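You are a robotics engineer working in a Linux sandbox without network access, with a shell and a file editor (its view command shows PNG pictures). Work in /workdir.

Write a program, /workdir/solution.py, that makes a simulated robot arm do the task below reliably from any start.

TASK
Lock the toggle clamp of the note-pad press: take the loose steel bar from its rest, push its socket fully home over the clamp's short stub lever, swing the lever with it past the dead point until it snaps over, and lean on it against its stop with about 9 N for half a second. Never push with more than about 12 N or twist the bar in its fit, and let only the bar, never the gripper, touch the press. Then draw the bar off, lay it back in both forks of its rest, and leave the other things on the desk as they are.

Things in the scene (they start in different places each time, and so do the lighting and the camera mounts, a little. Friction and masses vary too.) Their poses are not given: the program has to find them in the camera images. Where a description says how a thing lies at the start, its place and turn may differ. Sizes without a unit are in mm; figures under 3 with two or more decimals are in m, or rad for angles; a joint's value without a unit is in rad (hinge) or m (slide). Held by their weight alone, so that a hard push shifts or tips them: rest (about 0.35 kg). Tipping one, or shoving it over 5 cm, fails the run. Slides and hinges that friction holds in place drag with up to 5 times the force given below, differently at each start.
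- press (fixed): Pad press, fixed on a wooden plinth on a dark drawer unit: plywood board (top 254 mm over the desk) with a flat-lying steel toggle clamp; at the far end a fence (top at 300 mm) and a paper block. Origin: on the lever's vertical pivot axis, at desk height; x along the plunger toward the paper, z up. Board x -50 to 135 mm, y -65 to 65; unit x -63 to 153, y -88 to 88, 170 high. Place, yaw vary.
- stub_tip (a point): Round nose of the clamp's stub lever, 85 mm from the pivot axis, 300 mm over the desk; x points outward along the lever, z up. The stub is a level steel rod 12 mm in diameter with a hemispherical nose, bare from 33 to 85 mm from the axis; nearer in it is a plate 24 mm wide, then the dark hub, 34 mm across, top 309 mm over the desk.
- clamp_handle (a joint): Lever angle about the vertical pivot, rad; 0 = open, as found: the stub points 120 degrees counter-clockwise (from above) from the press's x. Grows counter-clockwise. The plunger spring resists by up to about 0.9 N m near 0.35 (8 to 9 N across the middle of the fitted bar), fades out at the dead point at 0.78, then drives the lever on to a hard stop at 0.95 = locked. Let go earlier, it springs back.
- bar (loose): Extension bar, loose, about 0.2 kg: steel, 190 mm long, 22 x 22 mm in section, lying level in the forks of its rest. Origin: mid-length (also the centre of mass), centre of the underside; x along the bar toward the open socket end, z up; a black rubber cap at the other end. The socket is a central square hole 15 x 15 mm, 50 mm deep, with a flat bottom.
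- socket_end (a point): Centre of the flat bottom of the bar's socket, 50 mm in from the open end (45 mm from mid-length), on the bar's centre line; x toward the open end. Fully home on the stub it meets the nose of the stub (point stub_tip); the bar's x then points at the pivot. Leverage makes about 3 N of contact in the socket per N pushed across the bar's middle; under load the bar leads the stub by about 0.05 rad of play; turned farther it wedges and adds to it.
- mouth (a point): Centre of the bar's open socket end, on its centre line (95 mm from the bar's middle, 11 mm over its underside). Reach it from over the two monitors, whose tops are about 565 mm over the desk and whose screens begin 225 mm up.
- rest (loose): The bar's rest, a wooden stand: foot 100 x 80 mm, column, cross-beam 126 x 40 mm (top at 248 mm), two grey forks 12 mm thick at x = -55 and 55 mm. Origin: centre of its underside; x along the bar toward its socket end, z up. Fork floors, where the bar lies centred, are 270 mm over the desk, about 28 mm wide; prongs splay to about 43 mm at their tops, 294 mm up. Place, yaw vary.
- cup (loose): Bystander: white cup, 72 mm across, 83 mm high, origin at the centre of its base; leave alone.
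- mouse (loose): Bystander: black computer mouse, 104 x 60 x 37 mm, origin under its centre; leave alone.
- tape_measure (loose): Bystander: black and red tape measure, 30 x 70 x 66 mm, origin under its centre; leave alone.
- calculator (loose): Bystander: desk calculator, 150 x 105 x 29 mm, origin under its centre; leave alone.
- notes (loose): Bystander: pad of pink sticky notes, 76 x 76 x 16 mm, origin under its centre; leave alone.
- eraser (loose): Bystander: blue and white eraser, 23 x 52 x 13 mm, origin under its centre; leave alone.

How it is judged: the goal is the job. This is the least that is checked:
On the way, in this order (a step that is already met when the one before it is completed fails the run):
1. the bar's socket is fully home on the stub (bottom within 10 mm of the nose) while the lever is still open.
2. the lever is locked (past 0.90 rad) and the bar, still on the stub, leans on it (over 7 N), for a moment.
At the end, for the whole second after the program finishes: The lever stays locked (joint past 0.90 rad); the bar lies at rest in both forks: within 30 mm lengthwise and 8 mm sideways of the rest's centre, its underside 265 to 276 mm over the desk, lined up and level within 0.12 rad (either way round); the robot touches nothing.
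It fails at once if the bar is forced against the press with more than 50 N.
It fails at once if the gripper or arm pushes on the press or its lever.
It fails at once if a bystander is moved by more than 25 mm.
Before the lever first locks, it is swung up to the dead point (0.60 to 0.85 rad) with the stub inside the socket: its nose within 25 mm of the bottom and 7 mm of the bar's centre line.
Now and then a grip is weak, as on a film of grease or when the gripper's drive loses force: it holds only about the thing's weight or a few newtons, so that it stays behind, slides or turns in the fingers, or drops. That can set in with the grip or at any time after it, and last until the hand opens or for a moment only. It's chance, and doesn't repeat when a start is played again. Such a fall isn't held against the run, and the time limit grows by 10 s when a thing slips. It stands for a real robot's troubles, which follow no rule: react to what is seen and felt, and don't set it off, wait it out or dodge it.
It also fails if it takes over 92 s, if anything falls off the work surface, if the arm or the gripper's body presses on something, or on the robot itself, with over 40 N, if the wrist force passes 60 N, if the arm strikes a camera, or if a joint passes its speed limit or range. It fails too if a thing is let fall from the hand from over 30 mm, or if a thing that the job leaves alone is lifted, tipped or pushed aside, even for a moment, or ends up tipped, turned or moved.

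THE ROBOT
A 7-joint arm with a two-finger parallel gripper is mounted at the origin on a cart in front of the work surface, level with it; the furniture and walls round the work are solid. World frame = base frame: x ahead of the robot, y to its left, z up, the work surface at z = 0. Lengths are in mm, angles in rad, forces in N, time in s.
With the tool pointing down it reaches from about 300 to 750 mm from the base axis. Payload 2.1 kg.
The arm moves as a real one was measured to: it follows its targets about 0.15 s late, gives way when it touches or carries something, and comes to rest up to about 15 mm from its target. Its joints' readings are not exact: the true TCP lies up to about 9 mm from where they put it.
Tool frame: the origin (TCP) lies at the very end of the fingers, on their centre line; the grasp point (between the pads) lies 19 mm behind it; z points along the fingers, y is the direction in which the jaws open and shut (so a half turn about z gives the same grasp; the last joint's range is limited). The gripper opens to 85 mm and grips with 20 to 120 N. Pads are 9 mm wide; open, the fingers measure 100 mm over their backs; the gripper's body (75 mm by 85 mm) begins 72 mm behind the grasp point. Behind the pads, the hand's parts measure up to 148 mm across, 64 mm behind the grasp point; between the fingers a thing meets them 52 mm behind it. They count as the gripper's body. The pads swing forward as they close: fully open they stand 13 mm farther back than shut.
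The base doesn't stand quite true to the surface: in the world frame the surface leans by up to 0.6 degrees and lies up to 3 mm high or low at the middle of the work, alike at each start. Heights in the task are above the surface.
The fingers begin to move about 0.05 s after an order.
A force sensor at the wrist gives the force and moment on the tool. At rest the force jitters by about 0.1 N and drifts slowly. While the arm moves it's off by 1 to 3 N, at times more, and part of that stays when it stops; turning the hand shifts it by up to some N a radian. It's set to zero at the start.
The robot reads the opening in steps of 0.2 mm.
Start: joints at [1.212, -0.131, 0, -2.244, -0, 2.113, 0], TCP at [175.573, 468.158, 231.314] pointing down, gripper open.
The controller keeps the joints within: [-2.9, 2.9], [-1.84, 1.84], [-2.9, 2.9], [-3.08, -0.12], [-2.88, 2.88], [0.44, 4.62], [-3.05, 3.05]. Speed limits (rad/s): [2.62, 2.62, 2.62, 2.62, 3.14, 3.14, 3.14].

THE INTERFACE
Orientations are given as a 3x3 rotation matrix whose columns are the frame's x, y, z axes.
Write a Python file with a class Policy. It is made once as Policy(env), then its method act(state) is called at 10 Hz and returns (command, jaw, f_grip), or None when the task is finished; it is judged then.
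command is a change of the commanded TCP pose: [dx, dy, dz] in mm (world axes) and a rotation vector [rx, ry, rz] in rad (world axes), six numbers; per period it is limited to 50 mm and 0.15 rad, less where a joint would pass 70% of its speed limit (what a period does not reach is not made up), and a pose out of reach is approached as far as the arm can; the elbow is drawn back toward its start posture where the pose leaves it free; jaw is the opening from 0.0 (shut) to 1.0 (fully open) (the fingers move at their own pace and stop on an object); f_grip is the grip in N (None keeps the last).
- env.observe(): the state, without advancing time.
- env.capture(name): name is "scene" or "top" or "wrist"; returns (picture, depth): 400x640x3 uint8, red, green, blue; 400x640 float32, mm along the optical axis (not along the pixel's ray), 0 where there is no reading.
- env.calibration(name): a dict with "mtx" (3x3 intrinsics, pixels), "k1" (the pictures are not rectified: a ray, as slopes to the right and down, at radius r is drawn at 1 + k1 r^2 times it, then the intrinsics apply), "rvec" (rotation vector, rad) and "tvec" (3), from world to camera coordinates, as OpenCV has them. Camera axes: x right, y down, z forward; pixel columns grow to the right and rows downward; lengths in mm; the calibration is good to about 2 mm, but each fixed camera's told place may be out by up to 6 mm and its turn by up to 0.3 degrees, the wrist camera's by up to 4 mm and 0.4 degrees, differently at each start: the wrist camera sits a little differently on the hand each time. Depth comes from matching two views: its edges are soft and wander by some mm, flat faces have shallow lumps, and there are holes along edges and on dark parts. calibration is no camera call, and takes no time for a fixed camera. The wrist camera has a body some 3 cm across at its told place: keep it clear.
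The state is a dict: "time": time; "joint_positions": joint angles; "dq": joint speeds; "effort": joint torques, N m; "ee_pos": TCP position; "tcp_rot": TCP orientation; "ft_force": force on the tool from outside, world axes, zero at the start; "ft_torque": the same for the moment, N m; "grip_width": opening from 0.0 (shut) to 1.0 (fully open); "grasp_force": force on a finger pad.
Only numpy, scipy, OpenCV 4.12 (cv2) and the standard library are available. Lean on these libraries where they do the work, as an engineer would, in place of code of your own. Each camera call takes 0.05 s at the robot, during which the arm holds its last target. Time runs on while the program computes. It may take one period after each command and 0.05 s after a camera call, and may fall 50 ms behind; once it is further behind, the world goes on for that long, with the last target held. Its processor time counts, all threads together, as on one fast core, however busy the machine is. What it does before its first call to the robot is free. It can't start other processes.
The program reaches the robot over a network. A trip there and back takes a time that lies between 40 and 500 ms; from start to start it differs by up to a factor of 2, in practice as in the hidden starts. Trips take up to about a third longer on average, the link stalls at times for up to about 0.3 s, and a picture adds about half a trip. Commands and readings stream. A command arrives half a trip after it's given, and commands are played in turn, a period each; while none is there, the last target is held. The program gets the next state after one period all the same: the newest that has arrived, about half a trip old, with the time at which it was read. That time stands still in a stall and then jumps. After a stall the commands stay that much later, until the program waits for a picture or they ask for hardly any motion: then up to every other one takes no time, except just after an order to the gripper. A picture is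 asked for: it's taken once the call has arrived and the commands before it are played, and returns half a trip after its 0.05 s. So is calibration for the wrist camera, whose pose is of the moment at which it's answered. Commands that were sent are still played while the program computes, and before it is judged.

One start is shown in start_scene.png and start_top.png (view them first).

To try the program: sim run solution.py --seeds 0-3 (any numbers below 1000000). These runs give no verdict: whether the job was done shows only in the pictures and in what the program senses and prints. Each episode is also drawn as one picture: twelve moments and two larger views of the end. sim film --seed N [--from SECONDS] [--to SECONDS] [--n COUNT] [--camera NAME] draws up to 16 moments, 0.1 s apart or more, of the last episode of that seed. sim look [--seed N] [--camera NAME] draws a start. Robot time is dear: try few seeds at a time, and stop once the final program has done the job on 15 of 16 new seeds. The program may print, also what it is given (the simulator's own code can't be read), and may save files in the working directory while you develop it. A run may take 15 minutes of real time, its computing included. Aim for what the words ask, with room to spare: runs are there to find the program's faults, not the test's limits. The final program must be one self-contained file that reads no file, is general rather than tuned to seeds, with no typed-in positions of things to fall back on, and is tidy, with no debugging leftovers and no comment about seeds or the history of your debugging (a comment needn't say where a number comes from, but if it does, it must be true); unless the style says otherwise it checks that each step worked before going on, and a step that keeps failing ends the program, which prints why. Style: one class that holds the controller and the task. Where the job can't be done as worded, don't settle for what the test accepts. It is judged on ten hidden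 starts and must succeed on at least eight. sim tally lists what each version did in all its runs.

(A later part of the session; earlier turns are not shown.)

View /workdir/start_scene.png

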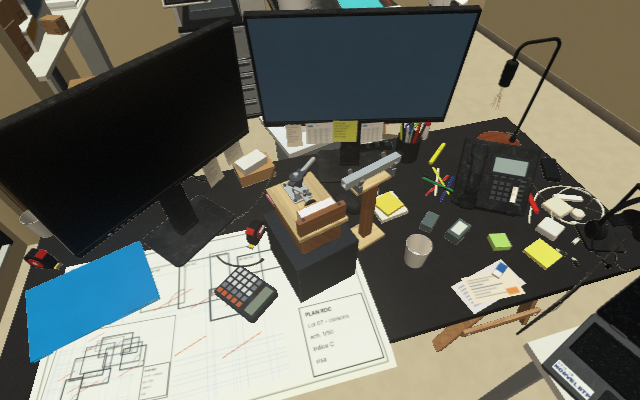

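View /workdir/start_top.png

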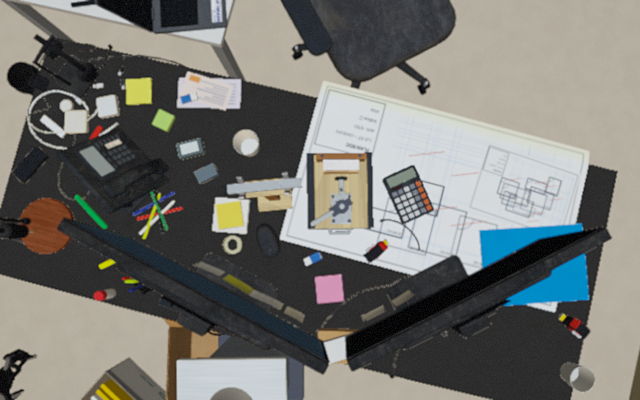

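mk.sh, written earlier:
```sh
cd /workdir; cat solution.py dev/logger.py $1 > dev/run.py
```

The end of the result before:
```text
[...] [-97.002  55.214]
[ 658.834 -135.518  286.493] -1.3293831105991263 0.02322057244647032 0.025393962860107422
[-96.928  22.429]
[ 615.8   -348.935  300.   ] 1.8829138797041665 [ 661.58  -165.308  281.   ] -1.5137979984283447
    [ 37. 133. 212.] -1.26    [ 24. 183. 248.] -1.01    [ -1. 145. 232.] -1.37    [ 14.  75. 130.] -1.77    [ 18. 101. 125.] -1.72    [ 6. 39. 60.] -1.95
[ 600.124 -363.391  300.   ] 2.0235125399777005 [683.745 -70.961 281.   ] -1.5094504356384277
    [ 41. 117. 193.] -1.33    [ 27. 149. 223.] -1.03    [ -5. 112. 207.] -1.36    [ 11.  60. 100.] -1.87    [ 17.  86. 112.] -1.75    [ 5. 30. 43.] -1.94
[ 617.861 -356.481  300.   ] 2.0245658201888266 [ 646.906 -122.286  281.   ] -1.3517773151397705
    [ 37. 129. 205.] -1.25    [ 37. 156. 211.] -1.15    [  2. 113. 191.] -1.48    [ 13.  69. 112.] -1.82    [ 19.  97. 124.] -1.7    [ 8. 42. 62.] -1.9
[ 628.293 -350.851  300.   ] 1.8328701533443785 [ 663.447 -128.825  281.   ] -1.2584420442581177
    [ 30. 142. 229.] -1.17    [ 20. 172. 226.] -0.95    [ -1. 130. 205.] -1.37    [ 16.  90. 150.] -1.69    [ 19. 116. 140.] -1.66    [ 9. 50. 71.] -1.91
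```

```bash
cd /workdir/dev; cat > off2.py <<'E'
exec(open('off.py').read().split("for e.tag in('stub130'")[0])
from scipy.optimize import least_squares
def plane(Q):
    for i in range(5):
        A=np.c_[Q[:,:2]-Q[:,:2].mean(0),np.ones(len(Q))];c=np.linalg.lstsq(A,Q[:,2],rcond=None)[0];r=Q[:,2]-A@c;Q=Q[abs(r)<2*r.std()]
    return c,r.std()
ims=[]
for e.tag in('stub130','stub80','stub80t','stub130b','bar85','bar30'):
    p.read(e.observe());P,v,_=p.cloud('wrist',p.wrist);W=within(np.linalg.inv(p.tool),P[v])
    print(e.tag,'desk',plane(W[abs(W[:,2])<20]))
    if e.tag[0]=='b':continue
    p.lever=L;l=p.see_stub();pr=l@pose((0,0,-46),-STUB_BEARING);Q=within(pr,W)
    B=Q[(abs(Q[:,2])<3)&(abs(Q[:,1])<60)&(Q[:,0]>-45)&(Q[:,0]<60)];print('  board',plane(B))
    for lo,hi in((-12,-4),(-8,-3),(-20,-8)):
        E=Q[(Q[:,2]>lo)&(Q[:,2]<hi)&(np.minimum(abs(Q[:,0]+50),abs(Q[:,1]-65))<10)&(Q[:,0]>-60)&(Q[:,1]<75)]
        def res(a):
            x,y,_=within(pose((a[0],a[1],0),a[2]),E).T;return np.maximum(-50-x,y-65)
        r=least_squares(res,[0,0,0],loss='soft_l1',f_scale=.5);print('  ',len(E),r.x,heading(l)+r.x[2],r.fun.std())
    im=np.zeros((500,400,3),np.uint8)
    for (x,y,z) in Q[(Q[:,2]>-12)&(Q[:,2]<-4)|(abs(Q[:,2]-50)<4)]:
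        if abs(y)<95 and -80<x<160: im[int((160-x)*2),int((100-y)*2)]=255
    ims.append(im)
cv2.imwrite('../pics/a.png',np.hstack(ims))
E
python3 off2.py
```

View /workdir/pics/a.png

```text
[ -75.036   -8.941 -172.58 ] [0.   0.   0.   0.   0.   0.   0.   0.   0.45 0.95] 0.05658745765686035
[ 617.34  -356.436  300.   ] 2.023988047390334 [ 646.364 -123.061  281.   ] -1.3573461771011353 0.045790672302246094
stub130 desk (array([ 0.027, -0.023,  2.752]), np.float64(1.0478153195805449))
  board (array([ 0.022, -0.019,  1.267]), np.float64(0.5280949382142839))
   312 [ 2.55  -1.634  0.005] 2.089585624001825 0.6320336437279047
   284 [ 2.443 -1.38   0.005] 2.0903757878228215 0.5324012063431223
   243 [ 2.966 -3.117  0.005] 2.0896377519059994 1.0101665378350528
stub80 desk (array([ 0.026, -0.025,  2.309]), np.float64(0.9859463940225873))
  board (array([ 0.022, -0.019,  1.336]), np.float64(0.4871201141999226))
   315 [ 1.09  -1.775 -0.013] 2.090242812951352 0.6802451042980816
   286 [ 1.21  -1.526 -0.009] 2.093448947286146 0.547758890021692
   239 [ 1.139 -2.889 -0.016] 2.0870795141346146 1.1372276401562909
stub80t desk (array([ 0.027, -0.025,  4.732]), np.float64(1.1550988671150468))
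  board (array([ 0.021, -0.017,  1.557]), np.float64(0.4502121786965833))
   471 [ 1.181 -1.96  -0.013] 2.093061838025369 1.2369174913752339
   429 [ 1.187 -1.742 -0.011] 2.0954835277870747 0.9862970991685762
   319 [ 1.342 -3.284 -0.018] 2.0888205998151723 1.5868745508739368
stub130b desk (array([ 0.028, -0.023,  2.626]), np.float64(0.968850365577697))
  board (array([ 0.025, -0.016,  1.149]), np.float64(0.5230904254061102))
   407 [4.495 0.249 0.039] 2.0976514833748774 0.6747764830867715
   383 [4.45  0.55  0.042] 2.101151285627958 0.4712375665302148
   275 [ 4.568 -1.305  0.026] 2.0852312689832506 1.4146142268583946
bar85 desk (array([ 0.028, -0.017,  3.59 ]), np.float64(1.1162110084169812))
bar30 desk (array([ 0.028, -0.017,  3.983]), np.float64(1.0238298690116414))
```

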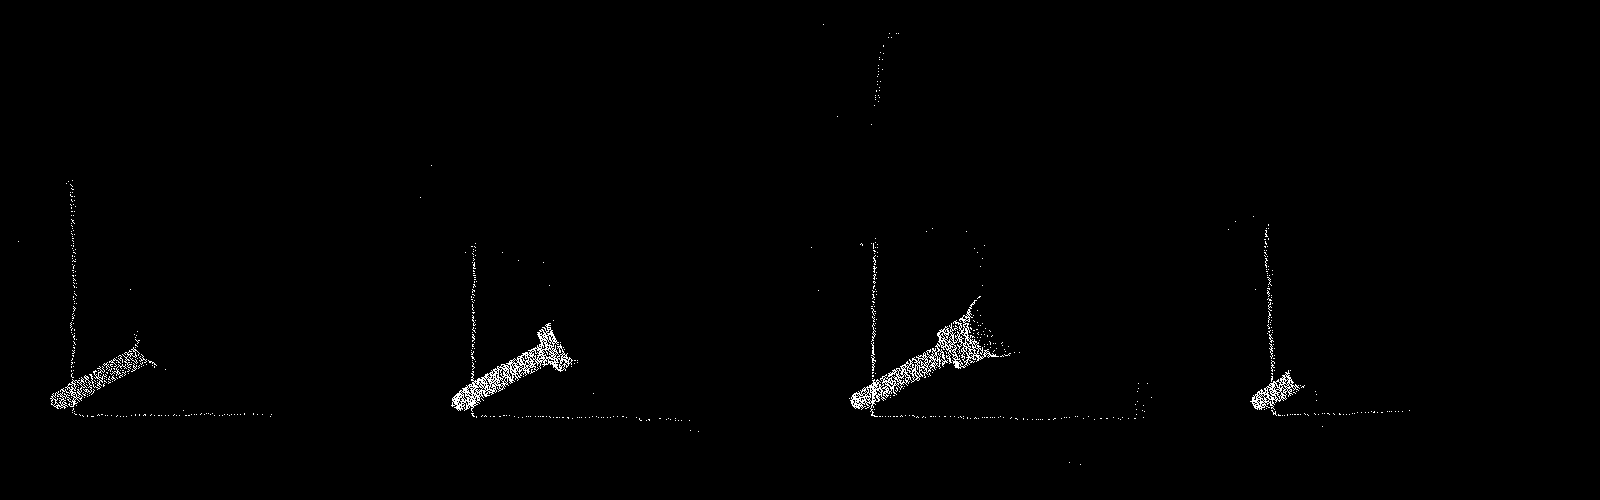

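```bash
cd /workdir; python3 - <<'E'
s=open('solution.py').read()
def rep(a,b):
    global s
    assert s.count(a)==1,a
    s=s.replace(a,b)
def between(a,b,new):
    global s
    i=s.index(a);j=s.index(b,i);s=s[:i]+new+s[j:]
rep("CAP_END = 97.0 ","CAP_END = 93.5 ")
rep("from scipy.spatial","from scipy.optimize import least_squares\nfrom scipy.spatial")
rep("PIVOT_OFFSET = 42.5 ","BOARD_HEIGHT, BOARD_BACK, BOARD_SIDE = 254.0, 50.0, 65.0\nPIVOT_OFFSET = 42.5 ")
rep("        self.time = -np.inf\n","        self.trim = np.eye(3)\n        self.time = -np.inf\n")
rep('= state["tcp_rot"], state["ee_pos"]','= self.trim @ state["tcp_rot"], state["ee_pos"]')
rep('state["ft_force"] - self.tool[:3, :3] @ self.tool_bias','state["ft_force"] - state["tcp_rot"] @ self.tool_bias')
rep("goal = self.stub_view()","goal = self.stub_view(80, 60)")
between("    def find_stub","    def find_bar",'''    def find_stub(self):
        """Look at the stub twice. The joints' readings put the hand's orientation a little wrong:
        the desk tells the tilt, and the stub's apparent shift between the looks tells the yaw."""
        rough = self.lever[:3, 3]
        yield from self.settle(self.stub_view(80, 60), 4)
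        self.fit_force_bias()
        self.retrim(self.see_desk_tilt())
        self.lever = self.see_stub()
        first_place, first_nose = self.tool[:2, 3], (self.lever @ [STUB_LENGTH, 0, 0, 1])[:2]
        self.rest[:3, 3] += self.lever[:3, 3] - rough

        yield from self.move(self.stub_view(140, 50))
        yield from self.settle(self.stub_view(140, 50), 3)
        self.lever = self.see_stub()
        travel = self.tool[:2, 3] - first_place
        drift = (self.lever @ [STUB_LENGTH, 0, 0, 1])[:2] - first_nose
        yaw = (travel[0] * drift[1] - travel[1] * drift[0]) / (travel @ travel)
        self.retrim(np.clip(yaw, -0.05, 0.05) * UP)
        self.lever = self.see_stub()

''')
between("    def stub_view","    @staticmethod",'''    def stub_view(self, radius, height):
        return self.lever @ pose((radius, 0, height), np.pi) @ HAND_ON_BAR

    def see_desk_tilt(self):
        """The turn that makes the desk level as the wrist camera sees it."""
        points = within(np.linalg.inv(self.tool), self.wrist_cloud(reach=600)[0][::40])
        x, y, z = (points[abs(points[:, 2]) < 25] - self.tool[:3, 3] * [1, 1, 0]).T
        plane = least_squares(lambda p: p[0] * x + p[1] * y + p[2] - z, np.zeros(3), loss="cauchy").x
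        return np.array([-plane[1], plane[0], 0])

    def see_stub(self):
        """The lever's frame: on the pivot at the stub's height, x along the stub.
        The stub gives the place; the board's two near edges, being longer, give the yaw."""
        points = within(np.linalg.inv(self.tool), self.wrist_cloud()[0])
        points = points[abs(points[:, 2] - 280) < 55]
        lever = self.lever
        for side, height in ((35, 16), (10, 6), (10, 6)):
            x, y, z = within(lever, points).T
            rod = (x > 30) & (x < 125) & (abs(y) < side) & (abs(z - STUB_RADIUS + 1) < height)
            if rod.sum() < 200:
                raise RuntimeError("the wrist camera does not find the stub")
            nose = np.percentile(x[rod], 99.7)
            shank = rod & (x < nose - 5) & (x > nose - 25)
            middle = y[shank].mean()
            crest = np.median(z[shank & (abs(y - middle) < 2.5)])
            tip = lever @ pose((nose, middle, crest - STUB_RADIUS))
            board = tip @ pose((-STUB_LENGTH, 0, BOARD_HEIGHT - STUB_HEIGHT), -STUB_BEARING)
            lever = tip @ pose(yaw=self.fit_board_yaw(within(board, points))) @ pose((-STUB_LENGTH, 0, 0))
        return lever

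    @staticmethod
    def fit_board_yaw(points):
        def outside(guess, points):
            x, y, _ = within(pose((*guess[:2], 0), guess[2]), points).T
            return np.maximum(-BOARD_BACK - x, y - BOARD_SIDE)

        rim = points[abs(points[:, 2] + 7) < 4]
        rim = rim[abs(outside(np.zeros(3), rim)) < 10]
        if len(rim) < 50:
            raise RuntimeError("the wrist camera does not find the edges of the press's board")
        return least_squares(outside, np.zeros(3), args=(rim,), loss="cauchy").x[2]

''')
rep("def wrist_cloud(self):","def wrist_cloud(self, reach=200):")
rep("points[..., 2] < 200","points[..., 2] < reach")
rep("    def tare(self):",'''    def retrim(self, turn):
        turn = Rotation.from_rotvec(turn).as_matrix()
        self.trim = turn @ self.trim
        self.tool[:3, :3] = turn @ self.tool[:3, :3]

    def tare(self):''')
open('solution.py','w').write(s)
E
cd dev; cat > off2.py <<'E'
exec(open('off.py').read().split("for e.tag in('stub130'")[0])
e.tag='stub80';p.read(e.observe());t=time.time();w=p.see_desk_tilt();print(w,time.time()-t);p.retrim(w);print(p.see_desk_tilt())
for yaw in (0,1):
  o=[]
  for e.tag in('stub130','stub80','stub80t','stub130b'):
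    p.read(e.observe());p.lever=L;t=time.time();l=p.see_stub();print(l[:3,3],(l@[85,0,0,1])[:3],heading(l),time.time()-t);o.append((p.tool[:2,3],(l@[85,0,0,1])[:2]))
  tr=o[3][0]-o[1][0];dr=o[3][1]-o[1][1];y=(tr[0]*dr[1]-tr[1]*dr[0])/(tr@tr);print(y);p.retrim(y*UP)
for e.tag in('bar85','bar30','barlow'):
    t=time.time();b=p.see_bar(p.rest);print(b[:3,3],heading(b),b[2,0],time.time()-t)
E
python3 off2.py
```

```text
[ -75.036   -8.941 -172.58 ] [0.   0.   0.   0.   0.   0.   0.   0.   0.45 0.95] 0.04188227653503418
[ 617.34  -356.436  300.   ] 2.023988047390334 [ 646.364 -123.061  281.   ] -1.3573461771011353 0.03780078887939453
[0.025 0.026 0.   ] 0.012889862060546875
[0. 0. 0.]
[ 626.325 -373.147  302.96 ] [ 583.95  -299.462  302.96 ] 2.0926979168753697 0.0190277099609375
[ 626.352 -374.23   303.489] [ 583.955 -300.558  303.489] 2.0929853430279426 0.018757343292236328
[ 626.663 -372.553  304.7  ] [ 583.977 -299.048  304.7  ] 2.0969156423536957 0.02060079574584961
[ 627.525 -372.758  303.375] [ 584.412 -299.503  303.375] 2.1027457021589364 0.018008947372436523
-0.020075663442834932
[ 623.648 -374.552  302.96 ] [ 582.761 -300.032  302.96 ] 2.0726222536172996 0.0191497802734375
[ 624.523 -375.168  303.489] [ 583.614 -300.66   303.489] 2.0729096802948495 0.021921873092651367
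[ 624.859 -373.416  304.7  ] [ 583.658 -299.069  304.7  ] 2.076839978905565 0.024570465087890625
[ 624.962 -374.022  303.375] [ 583.328 -299.916  303.375] 2.0826700394235775 0.019146442413330078
-0.0003908795643283351
[ 657.994 -132.928  286.102] -1.3508137101975903 -0.007215002185240418 0.015290498733520508
[ 658.401 -132.896  285.77 ] -1.3504670819560989 -0.008300765395550856 0.013283252716064453
[ 658.754 -133.046  285.898] -1.3497772255293736 -0.007661038920016061 0.015921354293823242
```

```bash
cd /workdir; cat > dev/show.py <<'E'
import sys,pickle,glob,os;sys.path.insert(0,'/workdir');sys.path.insert(0,'/workdir/dev')
from solution import *
from kin import clear2
np.set_printoptions(precision=2,suppress=True,linewidth=200,floatmode='fixed')
f=sys.argv[1] if len(sys.argv)>1 and sys.argv[1]!='-' else None
f='/workdir/data/r%s.pkl'%f if f else max(glob.glob('/workdir/data/r*.pkl'),key=os.path.getmtime)
d=pickle.load(open(f,'rb'));L=d['log']
if len(sys.argv)<=2:
    i=0
    while i<len(L):
        j=i
        while j<len(L) and L[j]['ph']==L[i]['ph']:j+=1
        S=L[i:j];print('%5.1f %-52s n=%2d maxF %4.1f Mz %.2f clr'%(S[0]['st']['time'],S[0]['ph'],j-i,max(np.linalg.norm(l['F']) for l in S),max(abs(l['M'][2]) for l in S)),np.min([clear2(l['st']['joint_positions']) for l in S],0).astype(int))
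        i=j
else:
    a,b=map(float,sys.argv[2:4]);k=int(sys.argv[4]) if len(sys.argv)>4 else 1
    for l in [l for l in L if a<=l['st']['time']<=b][::k]:
        s='%5.1f %-10s'%(l['st']['time'],l['ph'].split('/')[-1][:10])
        if l['lr']:
            ang,gap=l['lr'];line=l['lever']@pose(yaw=ang)@pose((130,0,0),np.pi)
            if gap>75 or abs(ang)>1.3 or 'take/' in l['ph'] or 'rest' in l['ph']: line=d['rest'];m=within(line,l['bar'][:3,3])
            else: m=within(l['lever']@pose(yaw=ang if ang>.06 else 0)@pose((130,0,0),np.pi),(l['bar']@[95,0,0,1])[:3])
            R=line[:3,:3];s+=' a %.3f g %5.1f m %s r %s F %s M %s'%(ang,gap,m,twist(l['bar'],line)[3:]@R*100,l['F']@R,l['M']@R)
            if l['u'] is not None: s+=' u %s'%(l['u'][:3]@R)
        else: s+=' %s %s'%(l['st']['ee_pos'],l['F'])
        print(s,'w %.1f gf %.0f'%(l['st']['grip_width']*85,l['st']['grasp_force']))
E
sh dev/mk.sh; sim run dev/run.py --seeds 1; python3 dev/show.py
```

```text
seed 1: ran (18.91 s)
  peaks (forces smoothed over 0.04 s; joint_speed as a share of its limit): {'wrist_N': 3.16, 'joint_speed': 0.26}
  printed:
    log 266295
    Stopped at 17.6 s: the fingers do not close on the bar
seed 1 drawn, picture: /workdir/pics/film_8_1.png
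1 run
  0.0 cross_monitors/move                                  n=60 maxF  9.6 Mz 0.12 clr [ 50 128 136]
  6.4 find_stub/settle                                     n= 1 maxF  8.3 Mz 0.11 clr [ 46 129 191]
  6.5 find_stub/settle/wait                                n= 2 maxF  8.0 Mz 0.11 clr [ 43 129 194]
  6.7 find_stub/move                                       n= 6 maxF  4.7 Mz 0.11 clr [ 44 128 189]
  7.5 find_stub/settle                                     n= 3 maxF  4.8 Mz 0.10 clr [ 46 125 162]
  7.8 find_stub/settle/wait                                n= 2 maxF  4.8 Mz 0.11 clr [ 50 125 152]
  8.0 find_bar/move                                        n=15 maxF  5.2 Mz 0.13 clr [ 41 123 150]
  9.7 find_bar/settle                                      n= 4 maxF  5.0 Mz 0.14 clr [ 34 152 214]
 10.1 find_bar/settle/wait                                 n= 2 maxF  4.7 Mz 0.12 clr [ 34 158 220]
 10.3 take_and_fit/take/grip/move                          n=11 maxF  5.2 Mz 0.13 clr [ 20 136 209]
 11.5 take_and_fit/take/grip/wait                          n= 3 maxF  4.6 Mz 0.12 clr [ 18 125 201]
 11.8 take_and_fit/take/grip/move                          n=11 maxF  4.9 Mz 0.13 clr [  6 118 199]
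 13.0 take_and_fit/take/grip/settle                        n= 1 maxF  4.5 Mz 0.12 clr [  4 118 200]
 13.1 take_and_fit/take/grip/settle/wait                   n= 2 maxF  4.6 Mz 0.13 clr [  3 118 200]
 13.3 take_and_fit/take/grip/wait                          n=11 maxF  5.3 Mz 0.13 clr [  3 117 200]
 14.4 take_and_fit/take/grip/move                          n= 3 maxF  4.9 Mz 0.13 clr [  3 117 200]
 14.8 take_and_fit/take/grip/settle/wait                   n= 2 maxF  5.0 Mz 0.14 clr [  3 117 200]
 15.1 take_and_fit/take/grip/wait                          n=11 maxF  5.1 Mz 0.14 clr [  3 117 200]
 16.1 take_and_fit/take/grip/move                          n= 3 maxF  4.8 Mz 0.13 clr [  3 117 200]
 16.6 take_and_fit/take/grip/settle/wait                   n= 2 maxF  4.8 Mz 0.13 clr [  3 117 200]
 16.8 take_and_fit/take/grip/wait                          n= 8 maxF  4.9 Mz 0.15 clr [  3 117 200]
 17.6 end                                                  n= 1 maxF  4.8 Mz 0.12 clr [  4 117 200]
```

```bash
cd /workdir; python3 dev/show.py - 12.5 16.2;python3 dev/show.py - 5.5 9
```

```text
 12.5 move       [ 656.05 -133.69  295.37] [-2.85  3.69  0.57] w 55.3 gf 0
 12.6 move       [ 656.31 -133.73  291.11] [-2.88  3.90  0.65] w 55.3 gf 0
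 12.7 move       [ 656.62 -133.70  286.84] [-2.91  3.47  0.69] w 55.3 gf 0
 12.8 move       [ 656.95 -133.58  282.74] [-2.31  3.59  0.09] w 55.3 gf 0
 12.9 move       [ 657.23 -133.58  279.23] [-2.34  3.93  0.16] w 55.3 gf 0
 13.0 settle     [ 657.50 -133.51  276.37] [-2.79  3.49  0.36] w 55.3 gf 0
 13.1 wait       [ 657.71 -133.53  274.61] [-2.71  3.72  0.22] w 55.3 gf 0
 13.2 wait       [ 657.94 -133.52  274.07] [-2.84  3.63  0.06] w 55.3 gf 0
 13.3 wait       [ 658.19 -133.63  274.18] [-2.71  3.80  0.21] w 55.3 gf 0
 13.4 wait       [ 658.23 -133.62  274.15] [-2.72  3.76  0.25] w 54.8 gf 0
 13.5 wait       [ 658.27 -133.58  274.16] [-2.74  3.78  0.31] w 40.7 gf 0
 13.6 wait       [ 658.29 -133.59  274.18] [-2.77  3.63  0.19] w 25.6 gf 0
 13.7 wait       [ 658.56 -133.48  274.94] [-3.08  3.98 -1.66] w 17.6 gf 101
 13.8 wait       [ 658.55 -133.41  274.79] [-2.76  3.77  0.71] w 17.6 gf 101
 13.9 wait       [ 658.54 -133.44  274.80] [-2.94  4.05  0.17] w 17.6 gf 101
 14.0 wait       [ 658.55 -133.44  274.84] [-2.88  4.03  0.01] w 17.6 gf 101
 14.1 wait       [ 658.54 -133.47  274.78] [-2.97  3.99  0.06] w 17.6 gf 101
 14.2 wait       [ 658.54 -133.41  274.81] [-2.66  3.99 -1.64] w 18.1 gf 86
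 14.3 wait       [ 658.17 -133.36  274.22] [-3.09  3.71 -0.18] w 32.0 gf 0
 14.4 move       [ 658.18 -133.32  274.27] [-3.10  3.85 -0.13] w 47.1 gf 0
 14.7 move       [ 658.18 -133.38  274.23] [-3.06  3.76 -0.08] w 55.3 gf 0
 14.8 move       [ 658.18 -133.38  274.28] [-3.00  3.79 -0.17] w 55.3 gf 0
 14.8 wait       [ 658.18 -133.33  274.28] [-3.10  3.91 -0.08] w 55.3 gf 0
 14.9 wait       [ 658.18 -133.33  274.22] [-3.05  3.87 -0.14] w 55.3 gf 0
 15.1 wait       [ 658.17 -133.38  274.21] [-3.16  3.99 -0.18] w 55.3 gf 0
 15.2 wait       [ 658.18 -133.36  274.25] [-3.10  3.77 -0.27] w 54.8 gf 0
 15.2 wait       [ 658.16 -133.38  274.21] [-3.07  3.92 -0.35] w 40.7 gf 0
 15.3 wait       [ 658.17 -133.34  274.25] [-3.00  3.86 -0.17] w 25.6 gf 0
 15.4 wait       [ 658.40 -133.40  275.04] [-2.46  3.62 -1.85] w 17.6 gf 101
 15.6 wait       [ 658.30 -133.39  274.87] [-3.02  3.59  0.46] w 17.6 gf 101
 15.7 wait       [ 658.33 -133.34  274.87] [-3.11  3.60 -0.61] w 17.6 gf 101
 15.8 wait       [ 658.29 -133.34  274.86] [-3.22  3.65 -0.63] w 17.6 gf 101
 15.8 wait       [ 658.31 -133.36  274.89] [-3.11  3.65 -0.45] w 17.6 gf 101
 15.9 wait       [ 658.32 -133.36  274.88] [-2.97  3.59 -2.01] w 18.1 gf 86
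 16.1 wait       [ 658.13 -133.35  274.61] [-3.16  3.57  0.18] w 32.0 gf 0
 16.1 move       [ 658.11 -133.35  274.57] [-3.10  3.64 -0.11] w 47.1 gf 0
  5.6 move       [ 503.81 -278.07  461.29] [-6.18  3.98  0.71] w 85.0 gf 0
  5.7 move       [ 516.41 -280.43  441.69] [-6.74  4.11  0.11] w 85.0 gf 0
  5.8 move       [ 528.35 -282.20  423.24] [-7.36  4.35 -0.12] w 85.0 gf 0
  5.9 move       [ 539.41 -283.48  406.30] [-6.99  3.73  0.26] w 85.0 gf 0
  6.0 move       [ 549.36 -284.35  390.85] [-7.73  3.80 -0.53] w 85.0 gf 0
  6.1 move       [ 557.80 -284.78  377.14] [-6.51  3.70  0.51] w 85.0 gf 0
  6.2 move       [ 564.64 -284.86  365.68] [-6.77  4.19 -0.41] w 85.0 gf 0
  6.3 move       [ 569.84 -284.85  356.86] [-7.03  4.42  0.22] w 85.0 gf 0
  6.4 settle     [ 573.60 -284.70  350.98] [-7.22  4.11 -0.38] w 85.0 gf 0
  6.5 wait       [ 576.25 -284.53  348.20] [-6.97  4.00 -0.30] w 85.0 gf 0
  6.6 wait       [ 577.94 -284.52  348.12] [-6.78  4.27 -0.08] w 85.0 gf 0
  6.7 move       [ 579.43 -284.69  349.73] [-2.53  3.84 -0.08] w 85.0 gf 0
  7.0 move       [ 580.78 -284.17  350.59] [-2.51  3.73 -0.09] w 85.0 gf 0
  7.1 move       [ 581.04 -283.66  350.54] [-2.70  3.37  0.15] w 85.0 gf 0
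  7.2 move       [ 581.91 -281.70  350.19] [-3.17  3.41 -0.02] w 85.0 gf 0
  7.3 move       [ 581.81 -278.40  348.41] [-2.33  2.58  0.03] w 85.0 gf 0
  7.4 move       [ 579.20 -273.25  345.49] [-2.52  2.86 -0.06] w 85.0 gf 0
  7.5 settle     [ 574.08 -266.50  343.83] [-2.25  3.53  0.24] w 85.0 gf 0
  7.6 settle     [ 567.81 -259.57  343.72] [-2.82  3.90 -0.04] w 85.0 gf 0
  7.7 settle     [ 562.21 -254.66  344.26] [-2.76  3.31  0.41] w 85.0 gf 0
  7.8 wait       [ 558.17 -252.13  344.15] [-2.92  3.39  0.70] w 85.0 gf 0
  7.9 wait       [ 555.20 -251.06  342.93] [-2.84  3.82 -0.09] w 85.0 gf 0
  8.0 move       [ 553.70 -250.78  341.44] [-2.54  3.94  0.16] w 85.0 gf 0
  8.3 move       [ 553.89 -250.55  340.18] [-2.68  3.85  0.39] w 85.0 gf 0
  8.4 move       [ 553.98 -250.52  340.15] [-2.71  3.64  0.30] w 85.0 gf 0
  8.5 move       [ 555.07 -249.01  340.14] [-2.94  3.23  0.13] w 85.0 gf 0
  8.6 move       [ 557.78 -244.85  340.33] [-3.07  3.96 -0.25] w 85.0 gf 0
  8.7 move       [ 561.99 -238.15  340.72] [-2.84  3.33 -0.45] w 85.0 gf 0
  8.8 move       [ 567.61 -230.22  342.85] [-2.94  3.42 -0.05] w 85.0 gf 0
  8.9 move       [ 576.25 -222.84  345.94] [-4.07  3.27 -0.51] w 85.0 gf 0
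```

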